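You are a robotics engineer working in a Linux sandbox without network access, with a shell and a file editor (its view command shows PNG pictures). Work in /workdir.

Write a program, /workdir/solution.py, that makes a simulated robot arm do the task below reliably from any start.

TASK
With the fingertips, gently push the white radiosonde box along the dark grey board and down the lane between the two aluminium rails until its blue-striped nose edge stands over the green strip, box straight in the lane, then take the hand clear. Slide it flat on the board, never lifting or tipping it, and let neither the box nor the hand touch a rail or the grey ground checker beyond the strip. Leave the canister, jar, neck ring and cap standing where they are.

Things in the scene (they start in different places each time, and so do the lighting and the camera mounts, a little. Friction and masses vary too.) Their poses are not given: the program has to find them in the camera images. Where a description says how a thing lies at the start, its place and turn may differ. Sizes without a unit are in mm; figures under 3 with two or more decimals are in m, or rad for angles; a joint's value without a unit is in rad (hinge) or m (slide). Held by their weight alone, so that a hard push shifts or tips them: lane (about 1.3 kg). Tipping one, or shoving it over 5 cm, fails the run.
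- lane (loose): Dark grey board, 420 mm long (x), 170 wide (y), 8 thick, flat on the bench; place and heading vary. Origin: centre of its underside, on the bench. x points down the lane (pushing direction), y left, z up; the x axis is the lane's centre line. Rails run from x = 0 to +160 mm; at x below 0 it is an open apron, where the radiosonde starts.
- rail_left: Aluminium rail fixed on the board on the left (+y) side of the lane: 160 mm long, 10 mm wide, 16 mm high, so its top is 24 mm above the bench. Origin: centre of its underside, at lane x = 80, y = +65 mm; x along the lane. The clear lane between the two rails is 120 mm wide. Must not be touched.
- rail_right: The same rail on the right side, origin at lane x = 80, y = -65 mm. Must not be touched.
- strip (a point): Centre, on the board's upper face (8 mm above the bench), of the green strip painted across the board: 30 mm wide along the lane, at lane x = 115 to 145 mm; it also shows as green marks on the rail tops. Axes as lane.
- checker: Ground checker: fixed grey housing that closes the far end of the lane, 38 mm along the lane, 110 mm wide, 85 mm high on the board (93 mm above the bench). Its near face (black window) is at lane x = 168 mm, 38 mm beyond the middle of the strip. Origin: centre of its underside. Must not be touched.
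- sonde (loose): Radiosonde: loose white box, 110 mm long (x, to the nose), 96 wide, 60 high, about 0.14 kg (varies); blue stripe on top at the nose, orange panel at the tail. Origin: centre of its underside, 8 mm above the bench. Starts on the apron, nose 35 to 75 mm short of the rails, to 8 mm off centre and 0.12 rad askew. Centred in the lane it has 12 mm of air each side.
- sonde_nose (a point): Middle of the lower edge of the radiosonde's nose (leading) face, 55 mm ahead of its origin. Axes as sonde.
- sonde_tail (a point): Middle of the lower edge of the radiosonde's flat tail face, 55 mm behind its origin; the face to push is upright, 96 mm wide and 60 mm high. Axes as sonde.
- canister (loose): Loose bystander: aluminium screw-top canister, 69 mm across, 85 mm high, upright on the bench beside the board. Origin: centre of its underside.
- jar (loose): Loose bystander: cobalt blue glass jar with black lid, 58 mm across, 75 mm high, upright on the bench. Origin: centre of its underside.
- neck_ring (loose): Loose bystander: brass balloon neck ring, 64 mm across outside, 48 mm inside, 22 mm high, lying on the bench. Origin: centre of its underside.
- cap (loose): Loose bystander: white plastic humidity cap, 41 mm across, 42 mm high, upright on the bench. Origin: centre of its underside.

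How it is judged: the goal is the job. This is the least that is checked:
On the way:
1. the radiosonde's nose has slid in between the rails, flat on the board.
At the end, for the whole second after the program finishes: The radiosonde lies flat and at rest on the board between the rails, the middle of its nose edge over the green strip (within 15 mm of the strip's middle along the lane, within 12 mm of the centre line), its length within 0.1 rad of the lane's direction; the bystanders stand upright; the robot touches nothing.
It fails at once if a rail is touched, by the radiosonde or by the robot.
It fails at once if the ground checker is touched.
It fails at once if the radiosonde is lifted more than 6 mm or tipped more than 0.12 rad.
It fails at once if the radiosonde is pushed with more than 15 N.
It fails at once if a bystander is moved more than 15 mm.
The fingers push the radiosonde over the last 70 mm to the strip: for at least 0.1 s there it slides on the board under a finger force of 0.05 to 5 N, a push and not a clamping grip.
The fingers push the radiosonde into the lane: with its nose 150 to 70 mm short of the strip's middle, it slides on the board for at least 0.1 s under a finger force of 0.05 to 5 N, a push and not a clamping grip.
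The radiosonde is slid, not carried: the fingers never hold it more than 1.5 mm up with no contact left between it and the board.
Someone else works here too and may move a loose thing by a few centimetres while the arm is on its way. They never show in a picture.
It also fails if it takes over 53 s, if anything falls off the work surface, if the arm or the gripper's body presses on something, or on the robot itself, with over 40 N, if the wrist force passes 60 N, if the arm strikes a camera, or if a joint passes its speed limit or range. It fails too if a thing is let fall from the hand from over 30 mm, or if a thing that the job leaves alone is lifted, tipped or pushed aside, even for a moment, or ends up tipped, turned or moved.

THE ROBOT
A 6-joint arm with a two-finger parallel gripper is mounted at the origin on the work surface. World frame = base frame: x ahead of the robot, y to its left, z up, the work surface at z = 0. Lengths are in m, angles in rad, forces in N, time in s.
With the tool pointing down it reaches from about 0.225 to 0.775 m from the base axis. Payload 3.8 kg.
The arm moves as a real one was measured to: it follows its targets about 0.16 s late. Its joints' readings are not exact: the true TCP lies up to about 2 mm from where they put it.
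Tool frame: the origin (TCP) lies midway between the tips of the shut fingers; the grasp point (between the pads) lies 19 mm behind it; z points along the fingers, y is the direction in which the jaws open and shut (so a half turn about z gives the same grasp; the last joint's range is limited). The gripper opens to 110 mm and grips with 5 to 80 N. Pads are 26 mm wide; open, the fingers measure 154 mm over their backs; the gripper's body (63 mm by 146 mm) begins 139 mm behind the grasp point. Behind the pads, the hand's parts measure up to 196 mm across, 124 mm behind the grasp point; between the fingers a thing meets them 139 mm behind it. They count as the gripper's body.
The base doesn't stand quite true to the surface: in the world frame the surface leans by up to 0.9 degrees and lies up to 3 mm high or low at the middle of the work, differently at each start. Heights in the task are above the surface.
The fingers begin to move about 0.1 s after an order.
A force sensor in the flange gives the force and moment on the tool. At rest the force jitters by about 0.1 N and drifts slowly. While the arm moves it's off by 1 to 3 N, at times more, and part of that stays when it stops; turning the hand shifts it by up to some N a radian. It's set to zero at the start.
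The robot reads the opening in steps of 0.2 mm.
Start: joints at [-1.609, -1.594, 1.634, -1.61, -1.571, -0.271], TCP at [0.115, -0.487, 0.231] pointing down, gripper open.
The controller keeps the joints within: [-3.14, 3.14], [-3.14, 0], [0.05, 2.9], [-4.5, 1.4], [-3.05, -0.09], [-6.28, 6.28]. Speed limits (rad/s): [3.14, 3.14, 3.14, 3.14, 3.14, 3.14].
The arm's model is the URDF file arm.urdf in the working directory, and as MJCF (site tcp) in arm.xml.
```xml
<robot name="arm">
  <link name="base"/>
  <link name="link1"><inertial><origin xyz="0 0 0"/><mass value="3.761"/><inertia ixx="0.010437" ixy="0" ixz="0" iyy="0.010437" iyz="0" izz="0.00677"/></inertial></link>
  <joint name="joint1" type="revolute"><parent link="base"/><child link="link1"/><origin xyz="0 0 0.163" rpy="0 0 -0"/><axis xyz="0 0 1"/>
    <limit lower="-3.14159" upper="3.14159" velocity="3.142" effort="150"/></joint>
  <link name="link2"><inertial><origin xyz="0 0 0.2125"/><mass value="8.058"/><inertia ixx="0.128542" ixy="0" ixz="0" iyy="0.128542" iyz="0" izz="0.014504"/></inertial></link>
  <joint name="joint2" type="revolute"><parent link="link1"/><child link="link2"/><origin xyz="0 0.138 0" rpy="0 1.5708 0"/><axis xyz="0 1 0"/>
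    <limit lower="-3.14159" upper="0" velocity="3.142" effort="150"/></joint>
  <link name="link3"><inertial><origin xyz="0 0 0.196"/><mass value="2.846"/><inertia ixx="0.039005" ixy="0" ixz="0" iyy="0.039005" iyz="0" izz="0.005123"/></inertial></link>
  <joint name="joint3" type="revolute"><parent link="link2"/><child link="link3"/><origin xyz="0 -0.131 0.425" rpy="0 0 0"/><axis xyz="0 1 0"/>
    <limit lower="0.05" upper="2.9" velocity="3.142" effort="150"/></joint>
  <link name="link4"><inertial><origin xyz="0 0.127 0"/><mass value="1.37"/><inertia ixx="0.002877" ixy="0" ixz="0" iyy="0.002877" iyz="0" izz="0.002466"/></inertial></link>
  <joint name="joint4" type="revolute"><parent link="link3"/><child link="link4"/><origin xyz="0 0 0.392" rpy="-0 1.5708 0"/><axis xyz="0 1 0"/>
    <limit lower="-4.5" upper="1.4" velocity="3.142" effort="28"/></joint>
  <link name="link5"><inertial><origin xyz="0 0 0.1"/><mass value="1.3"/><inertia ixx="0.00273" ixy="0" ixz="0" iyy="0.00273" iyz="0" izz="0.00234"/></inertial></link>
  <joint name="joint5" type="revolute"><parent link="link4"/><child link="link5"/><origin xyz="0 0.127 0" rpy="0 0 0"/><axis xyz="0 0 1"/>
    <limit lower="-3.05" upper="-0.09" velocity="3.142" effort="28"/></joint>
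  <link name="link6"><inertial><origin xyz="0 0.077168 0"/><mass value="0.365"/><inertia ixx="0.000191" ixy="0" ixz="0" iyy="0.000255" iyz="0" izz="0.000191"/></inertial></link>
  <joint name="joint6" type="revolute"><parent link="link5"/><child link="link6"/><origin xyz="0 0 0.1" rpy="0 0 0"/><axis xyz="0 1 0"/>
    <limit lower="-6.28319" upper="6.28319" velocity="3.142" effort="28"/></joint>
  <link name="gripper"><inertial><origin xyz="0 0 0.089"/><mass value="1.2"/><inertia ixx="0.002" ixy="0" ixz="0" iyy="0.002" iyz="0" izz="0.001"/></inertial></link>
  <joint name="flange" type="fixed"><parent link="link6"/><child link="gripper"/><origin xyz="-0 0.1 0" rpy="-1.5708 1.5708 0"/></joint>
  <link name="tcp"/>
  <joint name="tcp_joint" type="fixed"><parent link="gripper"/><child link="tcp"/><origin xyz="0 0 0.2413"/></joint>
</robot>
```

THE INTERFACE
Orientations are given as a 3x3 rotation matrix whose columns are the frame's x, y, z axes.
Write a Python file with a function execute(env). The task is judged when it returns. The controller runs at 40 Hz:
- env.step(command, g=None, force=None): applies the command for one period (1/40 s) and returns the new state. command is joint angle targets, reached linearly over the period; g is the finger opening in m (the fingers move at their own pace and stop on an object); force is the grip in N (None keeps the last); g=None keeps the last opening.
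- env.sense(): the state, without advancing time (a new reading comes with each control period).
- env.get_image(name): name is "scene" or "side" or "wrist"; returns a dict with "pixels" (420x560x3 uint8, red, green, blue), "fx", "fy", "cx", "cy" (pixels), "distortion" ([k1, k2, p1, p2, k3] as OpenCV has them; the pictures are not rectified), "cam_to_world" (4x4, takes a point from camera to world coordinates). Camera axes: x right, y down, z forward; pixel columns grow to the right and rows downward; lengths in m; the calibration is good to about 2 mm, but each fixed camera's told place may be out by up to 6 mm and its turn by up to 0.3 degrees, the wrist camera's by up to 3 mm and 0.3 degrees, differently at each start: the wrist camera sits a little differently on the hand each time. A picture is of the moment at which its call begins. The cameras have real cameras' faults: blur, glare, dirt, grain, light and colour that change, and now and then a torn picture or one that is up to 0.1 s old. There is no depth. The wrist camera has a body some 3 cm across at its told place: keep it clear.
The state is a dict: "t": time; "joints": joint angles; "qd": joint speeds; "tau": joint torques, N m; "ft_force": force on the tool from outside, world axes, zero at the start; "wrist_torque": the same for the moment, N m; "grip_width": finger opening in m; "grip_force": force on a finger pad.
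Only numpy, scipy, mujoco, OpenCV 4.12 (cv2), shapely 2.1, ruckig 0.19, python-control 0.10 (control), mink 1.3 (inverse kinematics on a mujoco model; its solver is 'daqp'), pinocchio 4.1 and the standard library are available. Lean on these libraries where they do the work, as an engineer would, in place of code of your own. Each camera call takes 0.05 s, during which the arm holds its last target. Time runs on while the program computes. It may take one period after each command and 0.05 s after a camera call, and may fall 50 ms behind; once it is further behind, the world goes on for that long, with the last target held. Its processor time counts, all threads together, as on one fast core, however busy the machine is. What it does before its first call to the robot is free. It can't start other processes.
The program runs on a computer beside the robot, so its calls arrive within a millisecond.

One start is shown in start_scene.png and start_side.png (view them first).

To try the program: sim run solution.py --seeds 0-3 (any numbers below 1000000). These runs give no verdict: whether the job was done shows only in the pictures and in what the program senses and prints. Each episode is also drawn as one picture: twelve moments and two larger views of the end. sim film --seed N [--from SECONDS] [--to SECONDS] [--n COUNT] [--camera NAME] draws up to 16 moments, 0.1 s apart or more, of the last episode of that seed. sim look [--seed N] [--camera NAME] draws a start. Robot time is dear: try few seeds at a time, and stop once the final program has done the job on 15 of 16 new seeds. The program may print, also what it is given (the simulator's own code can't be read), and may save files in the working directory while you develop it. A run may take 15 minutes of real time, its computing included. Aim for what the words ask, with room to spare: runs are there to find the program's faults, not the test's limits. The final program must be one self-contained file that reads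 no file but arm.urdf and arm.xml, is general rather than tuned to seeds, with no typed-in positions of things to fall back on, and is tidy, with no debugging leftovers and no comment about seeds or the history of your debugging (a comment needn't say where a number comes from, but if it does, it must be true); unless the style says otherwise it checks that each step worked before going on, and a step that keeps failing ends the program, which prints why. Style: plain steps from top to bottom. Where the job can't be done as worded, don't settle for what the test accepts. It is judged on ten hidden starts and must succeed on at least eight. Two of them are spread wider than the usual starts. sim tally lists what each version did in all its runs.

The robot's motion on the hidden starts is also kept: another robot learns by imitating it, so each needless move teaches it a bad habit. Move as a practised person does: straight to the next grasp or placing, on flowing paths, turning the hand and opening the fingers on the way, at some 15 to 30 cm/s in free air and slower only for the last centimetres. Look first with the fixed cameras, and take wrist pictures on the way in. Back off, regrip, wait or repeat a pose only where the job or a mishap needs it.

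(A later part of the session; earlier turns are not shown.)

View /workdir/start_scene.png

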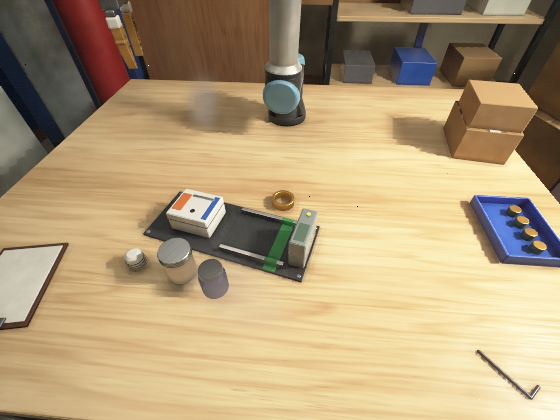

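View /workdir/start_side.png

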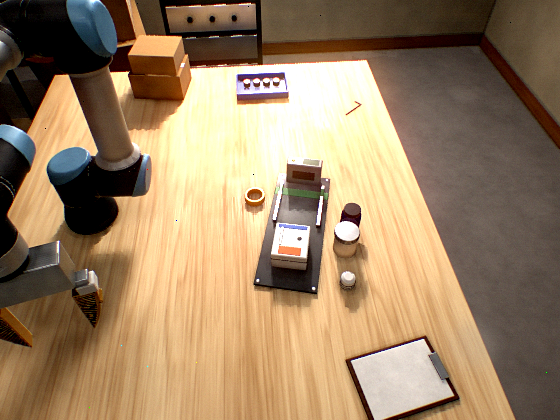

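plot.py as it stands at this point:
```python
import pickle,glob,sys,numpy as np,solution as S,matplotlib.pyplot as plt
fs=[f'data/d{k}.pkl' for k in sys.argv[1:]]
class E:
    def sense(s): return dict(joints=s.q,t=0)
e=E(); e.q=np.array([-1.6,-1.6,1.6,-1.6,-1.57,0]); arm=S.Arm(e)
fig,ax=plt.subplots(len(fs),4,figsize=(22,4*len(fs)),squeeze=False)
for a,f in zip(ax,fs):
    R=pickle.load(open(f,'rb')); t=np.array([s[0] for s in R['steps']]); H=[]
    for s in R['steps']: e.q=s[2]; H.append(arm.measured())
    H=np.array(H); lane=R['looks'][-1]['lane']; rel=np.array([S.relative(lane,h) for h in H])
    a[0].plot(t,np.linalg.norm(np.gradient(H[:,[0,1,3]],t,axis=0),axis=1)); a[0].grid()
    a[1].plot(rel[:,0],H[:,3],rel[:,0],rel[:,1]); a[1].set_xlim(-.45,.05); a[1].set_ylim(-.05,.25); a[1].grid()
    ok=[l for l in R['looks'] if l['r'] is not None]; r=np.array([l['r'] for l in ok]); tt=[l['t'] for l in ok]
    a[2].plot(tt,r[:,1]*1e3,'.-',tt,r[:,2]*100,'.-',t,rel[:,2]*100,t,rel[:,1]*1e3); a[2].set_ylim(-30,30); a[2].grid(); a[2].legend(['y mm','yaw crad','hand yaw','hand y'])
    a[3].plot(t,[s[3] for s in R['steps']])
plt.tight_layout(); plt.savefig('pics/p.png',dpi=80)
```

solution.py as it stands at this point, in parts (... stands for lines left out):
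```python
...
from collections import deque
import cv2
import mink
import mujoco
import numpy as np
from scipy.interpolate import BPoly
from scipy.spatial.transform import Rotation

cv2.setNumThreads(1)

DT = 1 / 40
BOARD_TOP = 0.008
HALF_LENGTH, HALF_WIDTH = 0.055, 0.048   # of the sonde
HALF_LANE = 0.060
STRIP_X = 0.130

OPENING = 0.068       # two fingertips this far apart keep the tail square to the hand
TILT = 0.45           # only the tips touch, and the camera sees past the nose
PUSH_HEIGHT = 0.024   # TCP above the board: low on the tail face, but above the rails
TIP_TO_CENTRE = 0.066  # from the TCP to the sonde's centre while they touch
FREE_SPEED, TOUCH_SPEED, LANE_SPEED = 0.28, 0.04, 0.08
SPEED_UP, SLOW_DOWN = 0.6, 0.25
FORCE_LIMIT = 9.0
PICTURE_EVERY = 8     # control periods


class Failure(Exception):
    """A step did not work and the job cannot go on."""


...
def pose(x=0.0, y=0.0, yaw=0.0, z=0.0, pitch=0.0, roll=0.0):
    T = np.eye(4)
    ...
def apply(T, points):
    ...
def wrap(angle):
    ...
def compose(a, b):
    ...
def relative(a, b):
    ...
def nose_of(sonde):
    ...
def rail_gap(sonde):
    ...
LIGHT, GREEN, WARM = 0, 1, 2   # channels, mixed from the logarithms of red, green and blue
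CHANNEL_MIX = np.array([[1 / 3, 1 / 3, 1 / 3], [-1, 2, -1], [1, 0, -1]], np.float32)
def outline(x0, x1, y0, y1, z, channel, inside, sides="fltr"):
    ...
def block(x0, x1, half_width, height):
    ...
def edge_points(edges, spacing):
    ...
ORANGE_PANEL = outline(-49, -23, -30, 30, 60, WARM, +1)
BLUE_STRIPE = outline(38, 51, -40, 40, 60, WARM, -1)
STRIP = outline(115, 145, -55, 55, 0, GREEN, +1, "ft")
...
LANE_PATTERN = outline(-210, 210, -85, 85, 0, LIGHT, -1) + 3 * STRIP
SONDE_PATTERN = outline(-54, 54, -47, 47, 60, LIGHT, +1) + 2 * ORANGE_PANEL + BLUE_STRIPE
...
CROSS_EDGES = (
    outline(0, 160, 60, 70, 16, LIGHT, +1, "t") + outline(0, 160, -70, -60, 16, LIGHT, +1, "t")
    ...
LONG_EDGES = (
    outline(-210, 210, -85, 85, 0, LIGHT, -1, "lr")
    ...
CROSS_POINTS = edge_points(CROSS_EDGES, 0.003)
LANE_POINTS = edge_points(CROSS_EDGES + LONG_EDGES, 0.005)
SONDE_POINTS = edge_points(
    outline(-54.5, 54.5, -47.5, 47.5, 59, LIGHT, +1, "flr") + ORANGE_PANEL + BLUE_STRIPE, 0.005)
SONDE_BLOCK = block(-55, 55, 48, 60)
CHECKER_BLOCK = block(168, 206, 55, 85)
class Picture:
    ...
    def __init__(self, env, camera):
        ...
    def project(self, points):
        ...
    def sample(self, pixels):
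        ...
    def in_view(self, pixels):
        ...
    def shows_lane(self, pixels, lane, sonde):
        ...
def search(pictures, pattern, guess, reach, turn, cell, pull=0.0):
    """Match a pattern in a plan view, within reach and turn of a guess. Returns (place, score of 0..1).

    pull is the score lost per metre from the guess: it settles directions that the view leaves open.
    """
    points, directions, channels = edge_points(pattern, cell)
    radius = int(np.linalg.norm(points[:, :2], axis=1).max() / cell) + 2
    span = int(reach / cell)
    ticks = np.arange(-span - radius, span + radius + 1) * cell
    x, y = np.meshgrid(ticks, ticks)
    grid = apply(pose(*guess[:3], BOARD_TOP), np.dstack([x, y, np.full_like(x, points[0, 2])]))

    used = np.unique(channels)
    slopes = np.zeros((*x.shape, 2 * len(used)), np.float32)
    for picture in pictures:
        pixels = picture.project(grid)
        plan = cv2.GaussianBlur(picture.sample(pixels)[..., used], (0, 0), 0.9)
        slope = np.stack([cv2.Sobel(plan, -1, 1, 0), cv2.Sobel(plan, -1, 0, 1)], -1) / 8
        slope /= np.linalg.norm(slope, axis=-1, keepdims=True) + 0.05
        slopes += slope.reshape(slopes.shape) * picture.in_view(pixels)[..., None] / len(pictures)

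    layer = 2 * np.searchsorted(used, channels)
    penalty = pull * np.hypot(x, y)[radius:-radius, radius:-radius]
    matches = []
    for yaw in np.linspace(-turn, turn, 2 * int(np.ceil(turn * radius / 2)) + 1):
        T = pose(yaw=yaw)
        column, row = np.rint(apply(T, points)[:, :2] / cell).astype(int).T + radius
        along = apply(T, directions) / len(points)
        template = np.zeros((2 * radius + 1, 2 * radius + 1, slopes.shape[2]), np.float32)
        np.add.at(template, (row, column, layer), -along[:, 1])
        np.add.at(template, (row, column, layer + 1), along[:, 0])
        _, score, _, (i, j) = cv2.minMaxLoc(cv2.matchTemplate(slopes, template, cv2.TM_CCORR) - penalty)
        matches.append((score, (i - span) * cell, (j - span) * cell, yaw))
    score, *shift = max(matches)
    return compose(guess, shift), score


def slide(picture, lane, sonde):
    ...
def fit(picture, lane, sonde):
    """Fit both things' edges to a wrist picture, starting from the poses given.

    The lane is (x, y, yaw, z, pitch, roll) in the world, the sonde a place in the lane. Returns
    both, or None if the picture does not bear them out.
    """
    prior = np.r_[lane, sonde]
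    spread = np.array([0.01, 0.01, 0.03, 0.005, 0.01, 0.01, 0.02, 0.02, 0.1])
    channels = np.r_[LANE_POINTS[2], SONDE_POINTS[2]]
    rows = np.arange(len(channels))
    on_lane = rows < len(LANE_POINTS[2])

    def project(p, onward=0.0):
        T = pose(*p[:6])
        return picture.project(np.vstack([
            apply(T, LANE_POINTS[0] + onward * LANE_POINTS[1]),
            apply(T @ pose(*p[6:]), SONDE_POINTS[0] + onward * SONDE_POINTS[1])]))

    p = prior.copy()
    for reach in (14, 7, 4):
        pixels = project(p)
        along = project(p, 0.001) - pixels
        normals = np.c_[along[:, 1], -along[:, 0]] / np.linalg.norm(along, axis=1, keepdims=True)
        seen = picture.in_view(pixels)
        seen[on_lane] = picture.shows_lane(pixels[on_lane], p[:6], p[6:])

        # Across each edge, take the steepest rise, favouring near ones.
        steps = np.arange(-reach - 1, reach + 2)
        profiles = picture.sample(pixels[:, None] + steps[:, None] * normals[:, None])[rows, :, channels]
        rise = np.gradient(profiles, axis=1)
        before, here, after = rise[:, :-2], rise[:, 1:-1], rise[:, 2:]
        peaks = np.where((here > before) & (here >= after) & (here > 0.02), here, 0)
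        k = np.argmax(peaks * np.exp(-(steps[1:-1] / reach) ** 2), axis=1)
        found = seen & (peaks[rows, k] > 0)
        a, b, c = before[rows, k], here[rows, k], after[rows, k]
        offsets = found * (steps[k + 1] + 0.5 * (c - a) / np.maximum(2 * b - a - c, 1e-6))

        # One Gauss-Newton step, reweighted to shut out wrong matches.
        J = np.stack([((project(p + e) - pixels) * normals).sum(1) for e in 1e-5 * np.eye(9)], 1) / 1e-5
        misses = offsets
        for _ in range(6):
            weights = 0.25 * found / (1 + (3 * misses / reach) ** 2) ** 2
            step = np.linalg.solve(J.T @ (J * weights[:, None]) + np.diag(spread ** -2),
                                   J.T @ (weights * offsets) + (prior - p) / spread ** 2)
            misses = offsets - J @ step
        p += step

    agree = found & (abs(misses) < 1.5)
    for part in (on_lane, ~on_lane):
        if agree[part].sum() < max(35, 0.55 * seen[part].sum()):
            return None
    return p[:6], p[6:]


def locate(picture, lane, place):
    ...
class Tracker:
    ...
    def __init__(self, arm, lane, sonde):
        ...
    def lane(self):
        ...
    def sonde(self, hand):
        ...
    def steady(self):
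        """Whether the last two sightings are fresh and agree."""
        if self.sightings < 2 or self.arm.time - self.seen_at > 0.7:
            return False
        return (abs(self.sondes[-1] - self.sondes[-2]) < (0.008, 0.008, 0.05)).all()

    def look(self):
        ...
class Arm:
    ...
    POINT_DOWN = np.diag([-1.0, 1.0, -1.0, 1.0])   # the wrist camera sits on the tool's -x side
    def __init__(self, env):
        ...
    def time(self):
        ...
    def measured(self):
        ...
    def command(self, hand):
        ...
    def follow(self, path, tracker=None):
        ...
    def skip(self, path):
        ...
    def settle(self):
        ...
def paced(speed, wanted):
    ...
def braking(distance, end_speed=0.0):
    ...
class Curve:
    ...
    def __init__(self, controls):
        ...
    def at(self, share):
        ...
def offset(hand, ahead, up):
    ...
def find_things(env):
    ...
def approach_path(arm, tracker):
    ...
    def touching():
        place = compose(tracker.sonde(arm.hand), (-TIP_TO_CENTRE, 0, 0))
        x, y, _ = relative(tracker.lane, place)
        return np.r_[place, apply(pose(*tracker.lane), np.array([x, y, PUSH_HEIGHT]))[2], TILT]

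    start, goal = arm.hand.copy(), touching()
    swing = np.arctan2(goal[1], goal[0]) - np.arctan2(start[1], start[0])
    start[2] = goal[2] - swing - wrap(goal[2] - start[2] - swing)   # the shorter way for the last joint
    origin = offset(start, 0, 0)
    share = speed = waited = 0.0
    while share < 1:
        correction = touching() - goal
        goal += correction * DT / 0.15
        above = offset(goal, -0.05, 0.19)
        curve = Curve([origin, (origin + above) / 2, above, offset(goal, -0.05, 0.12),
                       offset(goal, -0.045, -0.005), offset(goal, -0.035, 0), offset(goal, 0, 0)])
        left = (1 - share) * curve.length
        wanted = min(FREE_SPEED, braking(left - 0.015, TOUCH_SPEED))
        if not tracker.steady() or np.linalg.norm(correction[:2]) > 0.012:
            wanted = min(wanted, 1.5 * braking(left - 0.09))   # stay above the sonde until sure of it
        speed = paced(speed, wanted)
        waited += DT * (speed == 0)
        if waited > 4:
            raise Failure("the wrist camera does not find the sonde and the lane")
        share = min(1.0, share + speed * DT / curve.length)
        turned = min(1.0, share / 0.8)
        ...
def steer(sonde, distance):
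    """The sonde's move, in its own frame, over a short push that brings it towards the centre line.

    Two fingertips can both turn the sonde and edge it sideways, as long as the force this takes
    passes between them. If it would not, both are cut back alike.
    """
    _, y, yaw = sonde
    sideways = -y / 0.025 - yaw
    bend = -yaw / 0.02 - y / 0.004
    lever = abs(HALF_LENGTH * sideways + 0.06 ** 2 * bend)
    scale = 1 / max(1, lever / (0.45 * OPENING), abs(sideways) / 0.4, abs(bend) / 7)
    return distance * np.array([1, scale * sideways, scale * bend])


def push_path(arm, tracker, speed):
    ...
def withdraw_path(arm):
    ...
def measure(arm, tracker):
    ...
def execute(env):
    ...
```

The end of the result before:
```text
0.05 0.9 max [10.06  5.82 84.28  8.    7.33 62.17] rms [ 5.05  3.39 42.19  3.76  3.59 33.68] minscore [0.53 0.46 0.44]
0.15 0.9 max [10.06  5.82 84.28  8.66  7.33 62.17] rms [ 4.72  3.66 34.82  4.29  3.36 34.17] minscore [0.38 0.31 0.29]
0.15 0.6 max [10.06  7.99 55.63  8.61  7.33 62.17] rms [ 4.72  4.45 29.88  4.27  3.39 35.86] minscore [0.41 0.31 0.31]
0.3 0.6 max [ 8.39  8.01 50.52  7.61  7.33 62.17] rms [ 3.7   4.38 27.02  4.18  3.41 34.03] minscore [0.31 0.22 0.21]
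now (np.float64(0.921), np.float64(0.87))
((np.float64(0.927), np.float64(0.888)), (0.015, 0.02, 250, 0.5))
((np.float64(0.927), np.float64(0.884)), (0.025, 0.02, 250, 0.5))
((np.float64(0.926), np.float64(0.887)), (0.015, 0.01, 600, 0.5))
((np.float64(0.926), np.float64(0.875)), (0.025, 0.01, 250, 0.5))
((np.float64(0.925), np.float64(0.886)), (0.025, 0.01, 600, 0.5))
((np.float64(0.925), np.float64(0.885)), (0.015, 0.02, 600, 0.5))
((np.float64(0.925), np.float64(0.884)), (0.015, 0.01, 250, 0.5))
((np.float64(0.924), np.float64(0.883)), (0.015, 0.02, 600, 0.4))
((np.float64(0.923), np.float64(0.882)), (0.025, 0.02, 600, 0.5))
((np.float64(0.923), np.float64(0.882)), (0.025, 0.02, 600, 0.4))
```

```bash
cd /workdir; python - <<'E'
s=open('solution.py').read()
def rep(a,b):
    global s
    assert s.count(a)==1,a
    s=s.replace(a,b)
rep('+ 0.05\n','+ 0.15\n'); rep('(0, 0), 0.9','(0, 0), 0.6'); rep('> 0.3:','> 0.18:')
rep('''        """Whether the last two sightings are fresh and agree."""''','''        """Whether the last sighting is fresh and agrees with the estimate."""''')
rep("(abs(self.sondes[-1] - self.sondes[-2]) < (0.008, 0.008, 0.05)).all()","(abs(self.sondes[-1] - np.median(self.sondes, axis=0)) < (0.015, 0.015, 0.08)).all()")
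rep("SPEED_UP, SLOW_DOWN = 0.6, 0.25\n","SPEED_UP, SLOW_DOWN = 0.6, 0.25\nTURN_RATE = 2.4       # of the hand about the vertical\n")
rep('''        wanted = min(FREE_SPEED, braking(left - 0.015, TOUCH_SPEED))
''','''        turning = 0.8 * curve.length   # the hand turns and tilts over this much of the way
        peak_turn = 1.5 * max(abs(goal[2] - start[2]), 0.1) / turning
        wanted = min(FREE_SPEED, TURN_RATE / peak_turn, braking(left - 0.015, TOUCH_SPEED))
''')
rep("turned = min(1.0, share / 0.8)","turned = min(1.0, share * curve.length / turning)")
open('solution.py','w').write(s)
E
cat > stress.py <<'E'
exec(open('dev.py').read())
_dev=execute
def execute(env):
    global steer, find_things
    arm=Arm(W(env)); q0=arm.joints.copy(); tr=Tracker(arm,*_ft(arm.env))
    arm.follow(approach_path(arm,tr),tr); s0=relative(tr.lane,tr.sonde(arm.hand)); sg=np.sign(s0[1])
    tr.contacts.append(np.array([TIP_TO_CENTRE,0,0])); keep=steer
    steer=lambda s,d:d*np.array([1,.5*sg,0])
    def part():
        for h in push_path(arm,tr,TOUCH_SPEED):
            if relative(tr.lane,tr.sonde(h))[0]>-.098: return
            yield h
    arm.follow(part(),tr); arm.settle(); steer=keep; arm.follow(withdraw_path(arm)); q1=arm.joints.copy()
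    for u in np.linspace(0,1,110): env.step(q1+(q0-q1)*u*u*(3-2*u),g=.11)
    for _ in range(15): env.step(q0)
    for k in ('looks','steps','shots'): R[k].clear()
    rng=np.random.default_rng(int(abs(s0[0])*1e7)); f0=find_things
    def find_things(e):
        l,s=f0(e); a=rng.uniform(0,6.28,2); d=[np.r_[.03*np.cos(x),.03*np.sin(x),rng.uniform(-.1,.1)] for x in a]; print('before',s0.round(3),'false',np.round(d,3).tolist())
        return l+d[0],s+d[1]
    _dev(env)
E
mkdir -p keep; cp data/d*.pkl keep/; sim run stress.py --seeds 5,11,13,17 | grep -v -e drawn -e printed | sed 's/(forces.*limit)//'
```

```text
seed 5: ran (15.73 s, 0.38 s of it while the program computed)
  peaks : {'wrist_N': 2.22, 'joint_speed': 0.61}
    before [-0.128 -0.003 -0.109] false [[-0.002, -0.03, 0.057], [-0.008, 0.029, -0.067]]
    Stopped: the sonde is too far off the centre line to pass the rails.
    18181 first [ -99  -21 -150] wrist [ -98  -21 -106] lane moved [  5  -4 -48] mingap 13.9 aaaaaaaaapppp
seed 11: ran (17.99 s, 0.34 s of it while the program computed)
  peaks : {'wrist_N': 2.0, 'joint_speed': 0.62}
    before [-0.124  0.007 -0.09 ] false [[0.019, -0.023, -0.052], [0.008, -0.029, -0.001]]
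    Done: nose +0.3 mm along, -1.1 mm across, +0.002 rad askew.
    66111 first [-96  18 -75] wrist [-98  16 -95] lane moved [  2   2 -18] mingap 10.7 aaaaaaaaappppppppppppppppa
seed 13: ran (18.14 s, 0.32 s of it while the program computed)
  peaks : {'wrist_N': 1.97, 'joint_speed': 0.66}
    before [-0.128  0.006 -0.118] false [[-0.029, -0.007, 0.095], [0.011, -0.028, 0.062]]
    Done: nose +2.5 mm along, -1.6 mm across, -0.003 rad askew.
    46672 first [-96  15 -75] wrist [ -97   15 -126] lane moved [ 2 -4 -5] mingap 10.4 xaaaaaaaappppppppppppppppa
seed 17: ran (17.66 s, 0.41 s of it while the program computed)
  peaks : {'wrist_N': 2.35, 'joint_speed': 0.72}
    before [-0.121 -0.002  0.024] false [[-0.028, -0.009, -0.057], [-0.011, 0.028, -0.091]]
    Done: nose -0.4 mm along, -1.5 mm across, -0.001 rad askew.
    62812 first [-99 -15   0] wrist [-98 -12  29] lane moved [ 1  1 -5] mingap 10.5 aaaaaaaaapppppppppppppppa
4 run
```

```bash
cd /workdir; python plot.py 18181 66111 46672; python -c "
import pickle,numpy as np,solution as S
R=pickle.load(open('data/d18181.pkl','rb'))
for l in R['looks'][-7:]: print(round(l['t'],2),(l['r']*1e3).round(1),(S.relative(l['lane'],l['hand'])*1e3).round(1))
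print((S.relative(l['lane'],[s for s in R['steps'] if s[0]<l['t']+.3][-5][1])*1e3).round(1))"
```

View /workdir/pics/p.png

```text
11.88 [ -98.8  -21.5 -107.8] [-191.9  -10.7 -107.1]
12.08 [ -97.9  -21.3 -107.8] [-180.1  -12.1 -110.4]
12.28 [ -97.9  -21.3 -106.3] [-171.3  -13.6 -107.9]
12.41 [ -97.4  -21.4 -107.4] [-166.3  -14.2 -107.4]
12.61 [-91.  -21.6 -99.7] [-159.9  -14.9  -93.4]
12.81 [-83.1 -20.  -76. ] [-152.3  -14.8  -68.8]
13.01 [-74.  -17.7 -48. ] [-143.2  -14.4  -40.6]
[-125.5  -11.3    8.7]
```

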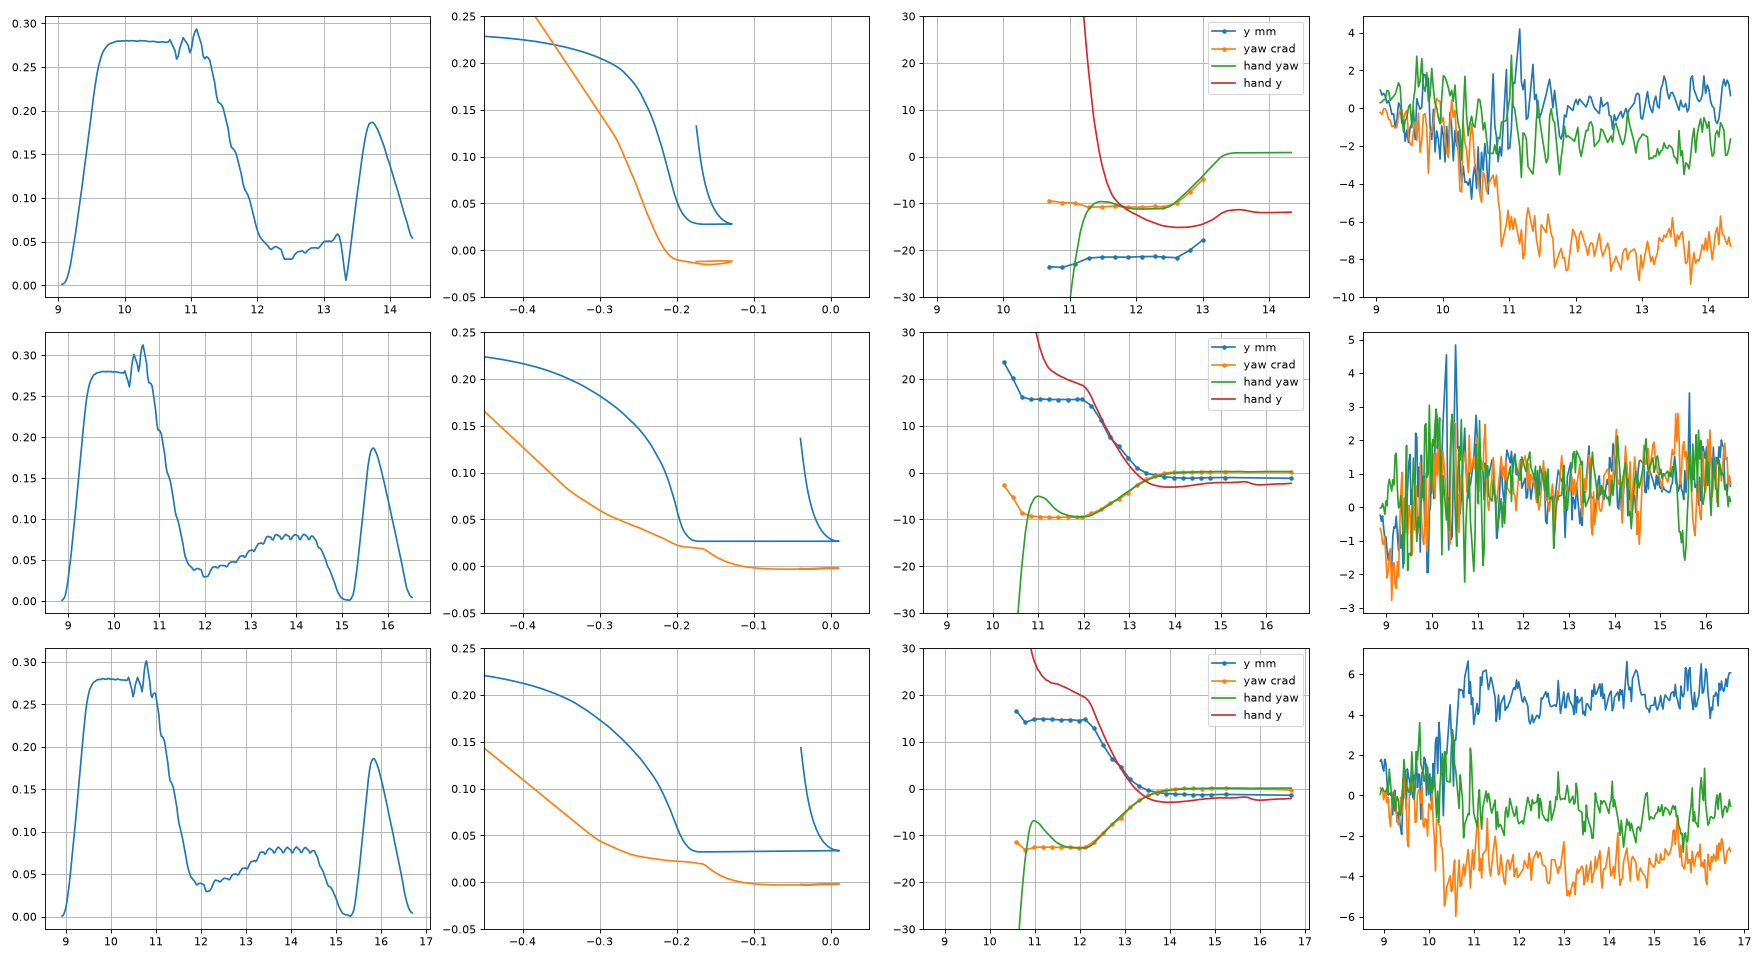

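```bash
cd /workdir; python - <<'E'
s=open('solution.py').read()
s=s.replace("0.06 ** 2 * bend)","FRICTION_RADIUS ** 2 * bend)").replace("lever / (0.45 * OPENING), abs(sideways) / 0.4, abs(bend) / 7)","lever / (OPENING / 2), abs(sideways) / 0.5, abs(bend) / 8)").replace("bend = -yaw / 0.02 - y / 0.004","bend = -yaw / 0.018 - y / 0.0025")
s=s.replace("HALF_LANE = 0.060\n","FRICTION_RADIUS = 0.05                   # rough lever of the board's friction when the sonde turns\nHALF_LANE = 0.060\n")
open('solution.py','w').write(s)
E
sim run stress.py --seeds 5,13 | grep -v -e drawn -e printed | sed 's/(forces.*limit)//'; python plot.py 18181 46672
```

View /workdir/pics/p.png

```text
seed 5: ran (18.23 s, 0.38 s of it while the program computed)
  peaks : {'wrist_N': 2.22, 'joint_speed': 0.61}
    before [-0.128 -0.003 -0.109] false [[-0.002, -0.03, 0.057], [-0.008, 0.029, -0.067]]
    Done: nose -0.0 mm along, -1.5 mm across, -0.002 rad askew.
    18181 first [ -99  -21 -150] wrist [ -98  -21 -106] lane moved [  3  -1 -51] mingap 4.9 aaaaaaaaapppppppppppppppa
seed 13: ran (18.05 s, 0.35 s of it while the program computed)
  peaks : {'wrist_N': 1.98, 'joint_speed': 0.66}
    before [-0.128  0.006 -0.118] false [[-0.029, -0.007, 0.095], [0.011, -0.028, 0.062]]
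    Done: nose +0.4 mm along, -1.6 mm across, -0.002 rad askew.
    46672 first [-96  15 -75] wrist [ -97   15 -126] lane moved [ 1 -4 -5] mingap 10.4 xaaaaaaaapppppppppppppppa
2 run
```

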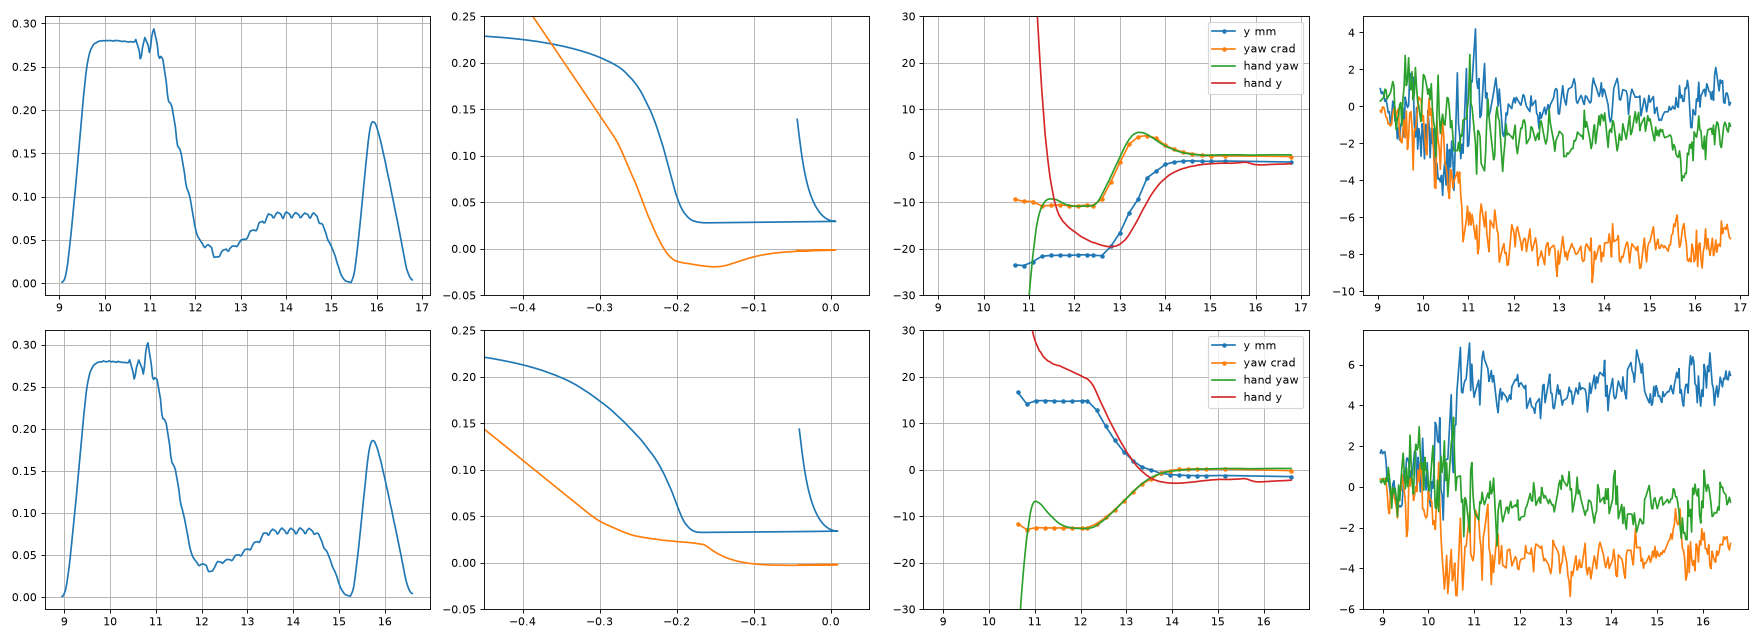

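```bash
cd /workdir; cat > t6.py <<'E'
import numpy as np, pickle, glob,cv2
np.set_printoptions(suppress=True,linewidth=200,precision=2)
class Env:
    def __init__(s,d): s.d=d
    def get_image(s,n): return s.d
S={'Q':[]}; exec(open('solution.py').read().replace('    for part in (on_lane,','    Q.append([v for m in (on_lane,~on_lane) for v in (agree[m].sum(),agree[m].sum()/max(1,seen[m].sum()))])\n    for part in (on_lane,'),S)
bad=[]
for f in sorted(glob.glob('keep/d*.pkl')):
    R=pickle.load(open(f,'rb')); S['Q'].clear()
    for i,l in enumerate(R['looks']):
        if l['push']: S['locate'](S['Picture'](Env(l['shot']),'wrist'),*l['guess'])
        elif l['r'] is None and i>1: bad.append(l['shot']['pixels'])
    Q=np.array(S['Q']); print(f,Q.min(0),np.median(Q,0))
cv2.imwrite('pics/b.png',np.hstack(bad)[:,:,::-1])
E
python t6.py; sed -n '255,480p' solution.py
```

View /workdir/pics/b.png

```text
keep/d00254.pkl [ 49.     0.57 129.     0.98] [ 85.     0.72 129.     0.98]
keep/d05163.pkl [ 91.     0.95 129.     0.98] [122.     1.   129.     0.98]
keep/d09537.pkl [ 52.     0.58 129.     0.98] [ 87.     0.73 129.     0.98]
keep/d15737.pkl [ 88.     0.95 123.     0.94] [121.     1.   129.     0.98]
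keep/d18181.pkl [ 74.     0.92 123.     0.94] [107.     0.96 129.     0.98]
keep/d20422.pkl [ 83.     0.95 129.     0.98] [113.     1.   129.     0.98]
keep/d33845.pkl [ 90.     0.93 122.     0.93] [120.5    0.97 127.     0.97]
keep/d44890.pkl [ 75.     0.91 128.     0.98] [114.     0.97 129.     0.98]
keep/d45255.pkl [ 75.     0.81 128.     0.98] [102.5    0.88 129.     0.98]
keep/d46672.pkl [ 77.     0.91 128.     0.98] [104.     0.96 129.     0.98]
keep/d55541.pkl [ 76.     0.9  129.     0.98] [102.5    0.94 129.     0.98]
keep/d57273.pkl [ 78.     0.89 128.     0.98] [106.     0.92 129.     0.98]
keep/d58601.pkl [ 71.     0.84 129.     0.98] [110.5    0.96 129.     0.98]
keep/d62812.pkl [ 66.     0.84 127.     0.97] [105.     0.96 129.     0.98]
keep/d66111.pkl [ 78.     0.97 129.     0.98] [110.     1.   129.     0.98]
keep/d90908.pkl [ 68.     0.86 128.     0.98] [109.     0.96 129.     0.98]
        normals = np.c_[along[:, 1], -along[:, 0]] / np.linalg.norm(along, axis=1, keepdims=True)
        seen = picture.in_view(pixels)
        seen[on_lane] = picture.shows_lane(pixels[on_lane], p[:6], p[6:])

        # Across each edge, take the steepest rise, favouring near ones.
        steps = np.arange(-reach - 1, reach + 2)
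        profiles = picture.sample(pixels[:, None] + steps[:, None] * normals[:, None])[rows, :, channels]
        rise = np.gradient(profiles, axis=1)
        before, here, after = rise[:, :-2], rise[:, 1:-1], rise[:, 2:]
        peaks = np.where((here > before) & (here >= after) & (here > 0.02), here, 0)
        k = np.argmax(peaks * np.exp(-(steps[1:-1] / reach) ** 2), axis=1)
        found = seen & (peaks[rows, k] > 0)
        a, b, c = before[rows, k], here[rows, k], after[rows, k]
        offsets = found * (steps[k + 1] + 0.5 * (c - a) / np.maximum(2 * b - a - c, 1e-6))

        # One Gauss-Newton step, reweighted to shut out wrong matches.
        J = np.stack([((project(p + e) - pixels) * normals).sum(1) for e in 1e-5 * np.eye(9)], 1) / 1e-5
        misses = offsets
        for _ in range(6):
            weights = 0.25 * found / (1 + (3 * misses / reach) ** 2) ** 2
            step = np.linalg.solve(J.T @ (J * weights[:, None]) + np.diag(spread ** -2),
                                   J.T @ (weights * offsets) + (prior - p) / spread ** 2)
            misses = offsets - J @ step
        p += step

    agree = found & (abs(misses) < 1.5)
    for part in (on_lane, ~on_lane):
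        if agree[part].sum() < max(35, 0.55 * seen[part].sum()):
            return None
    return p[:6], p[6:]


def locate(picture, lane, place):
    """Fit a wrist picture, given rough places of the lane and the sonde in the world."""
    lane = np.r_[lane[:3], BOARD_TOP, 0, 0]
    sonde = relative(lane, place)
    if sonde[0] < 0:   # farther in, the sonde hides the strip and the rail ends pass out of view
        lane[:3] = compose(lane, (slide(picture, lane, sonde), 0, 0))
    return fit(picture, lane, relative(lane, place))


class Tracker:
    """Where the lane and the sonde are: medians of the last three sightings, so one bad picture does no harm."""

    def __init__(self, arm, lane, sonde):
        self.arm = arm
        self.lanes = deque([np.r_[lane, BOARD_TOP, 0, 0]], 3)
        self.sondes = deque([sonde], 3)
        self.contacts = deque([], 3)   # the sonde in the hand's frame, while it is being pushed
        self.sightings = 0
        self.seen_at = arm.time

    @property
    def lane(self):
        return np.median(self.lanes, axis=0)

    def sonde(self, hand):
        """The sonde's place in the world when the hand is here."""
        if self.contacts:
            return compose(hand, np.median(self.contacts, axis=0))
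        return np.median(self.sondes, axis=0)

    def steady(self):
        """Whether the last sighting is fresh and agrees with the estimate."""
        if self.sightings < 2 or self.arm.time - self.seen_at > 0.7:
            return False
        return (abs(self.sondes[-1] - np.median(self.sondes, axis=0)) < (0.015, 0.015, 0.08)).all()

    def look(self):
        """Take a wrist picture. Returns the sonde's place in the lane, or None if it was no good."""
        hand = self.arm.measured()
        picture = Picture(self.arm.env, "wrist")
        lane, place = self.lane, self.sonde(hand)
        if not self.contacts:   # until the fingers are there, someone may have moved either thing
            place = search([picture], SONDE_PATTERN, place, 0.06, 0.4, 0.005)[0]
        result = locate(picture, lane, place)
        if result is None and not self.contacts:
            lane = search([picture], LANE_PATTERN, lane, 0.05, 0.2, 0.008, pull=0.6)[0]
            result = locate(picture, lane, place)
        if result is None:
            return None
        lane, sonde = result
        self.lanes.append(lane)
        self.sondes.append(compose(lane, sonde))
        if self.contacts:
            self.contacts.append(relative(hand, self.sondes[-1]))
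        self.sightings += 1
        self.seen_at = self.arm.time
        return sonde


# ---------------------------------------------------------------- the arm

class Arm:
    """Moves the hand along paths given as one hand per control period."""

    POINT_DOWN = np.diag([-1.0, 1.0, -1.0, 1.0])   # the wrist camera sits on the tool's -x side

    def __init__(self, env):
        self.model = mink.Configuration(mujoco.MjModel.from_xml_path("arm.xml"))
        self.task = mink.FrameTask("tcp", "site", position_cost=1.0, orientation_cost=1.0)
        self.env = env
        self.state = env.sense()
        self.joints = self.state["joints"].copy()
        self.hand = self.measured()   # as last commanded

    @property
    def time(self):
        return self.state["t"]

    def measured(self):
        self.model.update(self.env.sense()["joints"])
        T = self.model.get_transform_frame_to_world("tcp", "site").as_matrix() @ self.POINT_DOWN
        return np.array([T[0, 3], T[1, 3], np.arctan2(T[1, 0], T[0, 0]), T[2, 3], np.arcsin(T[2, 0])])

    def command(self, hand):
        self.model.update(self.joints)
        self.task.set_target(mink.SE3.from_matrix(pose(*hand[:4], -hand[4]) @ self.POINT_DOWN))
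        for _ in range(3):
            self.model.integrate_inplace(mink.solve_ik(self.model, [self.task], 1.0, "daqp", damping=1e-6), 1.0)
        if np.linalg.norm(self.task.compute_error(self.model)) > 0.002:
            raise Failure("the path leaves the arm's reach")
        self.joints, self.hand = self.model.q.copy(), hand
        self.state = self.env.step(self.joints, g=OPENING)

    def follow(self, path, tracker=None):
        """Follow a path, and let the tracker take pictures on the way once the sonde is near.

        A picture holds the target for two periods. Skipping one point before it and one after it
        keeps the arm's speed even.
        """
        since_picture = PICTURE_EVERY
        for hand in path:
            self.command(hand)
            since_picture += 1
            if tracker is None or since_picture < PICTURE_EVERY - 3:
                continue
            if np.linalg.norm(tracker.sonde(hand)[:2] - hand[:2]) < 0.24:
                self.command(self.skip(path))
                tracker.look()
                self.command(self.skip(path))
                since_picture = 1

    def skip(self, path):
        """The path's next point but one, or its last."""
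        skipped = next(path, self.hand)
        return next(path, skipped)

    def settle(self):
        for _ in range(10):
            self.command(self.hand)


def paced(speed, wanted):
    """The speed one period later, changed towards the wanted one."""
    return speed + np.clip(wanted - speed, -SPEED_UP * DT, SPEED_UP * DT)


def braking(distance, end_speed=0.0):
    """The speed from which the hand slows gently to end_speed within this distance."""
    return np.sqrt(end_speed ** 2 + 2 * SLOW_DOWN * max(distance, 0))


class Curve:
    """A Bezier curve through space, walked by distance."""

    def __init__(self, controls):
        self.points = BPoly(np.array(controls)[:, None], [0, 1])(np.linspace(0, 1, 200))
        self.distances = np.r_[0, np.cumsum(np.linalg.norm(np.diff(self.points, axis=0), axis=1))]
        self.length = self.distances[-1]

    def at(self, share):
        return [np.interp(share * self.length, self.distances, axis) for axis in self.points.T]


def offset(hand, ahead, up):
    """The point this far ahead of a hand and above it."""
    return np.r_[compose(hand, (ahead, 0, 0))[:2], hand[3] + up]


# ---------------------------------------------------------------- the steps

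def find_things(env):
    """The places of the lane and the sonde in the world, from the two fixed cameras."""
    for _ in range(4):
        pictures = [Picture(env, "scene"), Picture(env, "side")]
        within_reach = (0.5, 0.0, 0.0)
        lane, _ = search(pictures, LANE_PATTERN, within_reach, 0.4, np.pi, 0.012)
        lane, lane_score = search(pictures, LANE_PATTERN, lane, 0.025, 0.1, 0.004)
        apron = compose(lane, (-0.105, 0, 0))
        sonde, sonde_score = search(pictures, SONDE_PATTERN, apron, 0.08, 0.6, 0.003)
        if min(lane_score, sonde_score) > 0.18:
            return lane, sonde
    raise Failure("the fixed cameras do not show the lane with the sonde on its apron")


def approach_path(arm, tracker):
    """One arc, high over the bystanders, down behind the sonde and level onto its tail."""
    def touching():
        place = compose(tracker.sonde(arm.hand), (-TIP_TO_CENTRE, 0, 0))
        x, y, _ = relative(tracker.lane, place)
        return np.r_[place, apply(pose(*tracker.lane), np.array([x, y, PUSH_HEIGHT]))[2], TILT]

    start, goal = arm.hand.copy(), touching()
    swing = np.arctan2(goal[1], goal[0]) - np.arctan2(start[1], start[0])
    start[2] = goal[2] - swing - wrap(goal[2] - start[2] - swing)   # the shorter way for the last joint
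    origin = offset(start, 0, 0)
    share = speed = waited = 0.0
    while share < 1:
        correction = touching() - goal
        goal += correction * DT / 0.15
        above = offset(goal, -0.05, 0.19)
        curve = Curve([origin, (origin + above) / 2, above, offset(goal, -0.05, 0.12),
                       offset(goal, -0.045, -0.005), offset(goal, -0.035, 0), offset(goal, 0, 0)])
        left = (1 - share) * curve.length
        turning = 0.8 * curve.length   # the hand turns and tilts over this much of the way
        peak_turn = 1.5 * max(abs(goal[2] - start[2]), 0.1) / turning
        wanted = min(FREE_SPEED, TURN_RATE / peak_turn, braking(left - 0.015, TOUCH_SPEED))
        if not tracker.steady() or np.linalg.norm(correction[:2]) > 0.012:
            wanted = min(wanted, 1.5 * braking(left - 0.09))   # stay above the sonde until sure of it
        speed = paced(speed, wanted)
        waited += DT * (speed == 0)
        if waited > 4:
            raise Failure("the wrist camera does not find the sonde and the lane")
        share = min(1.0, share + speed * DT / curve.length)
        turned = min(1.0, share * curve.length / turning)
```

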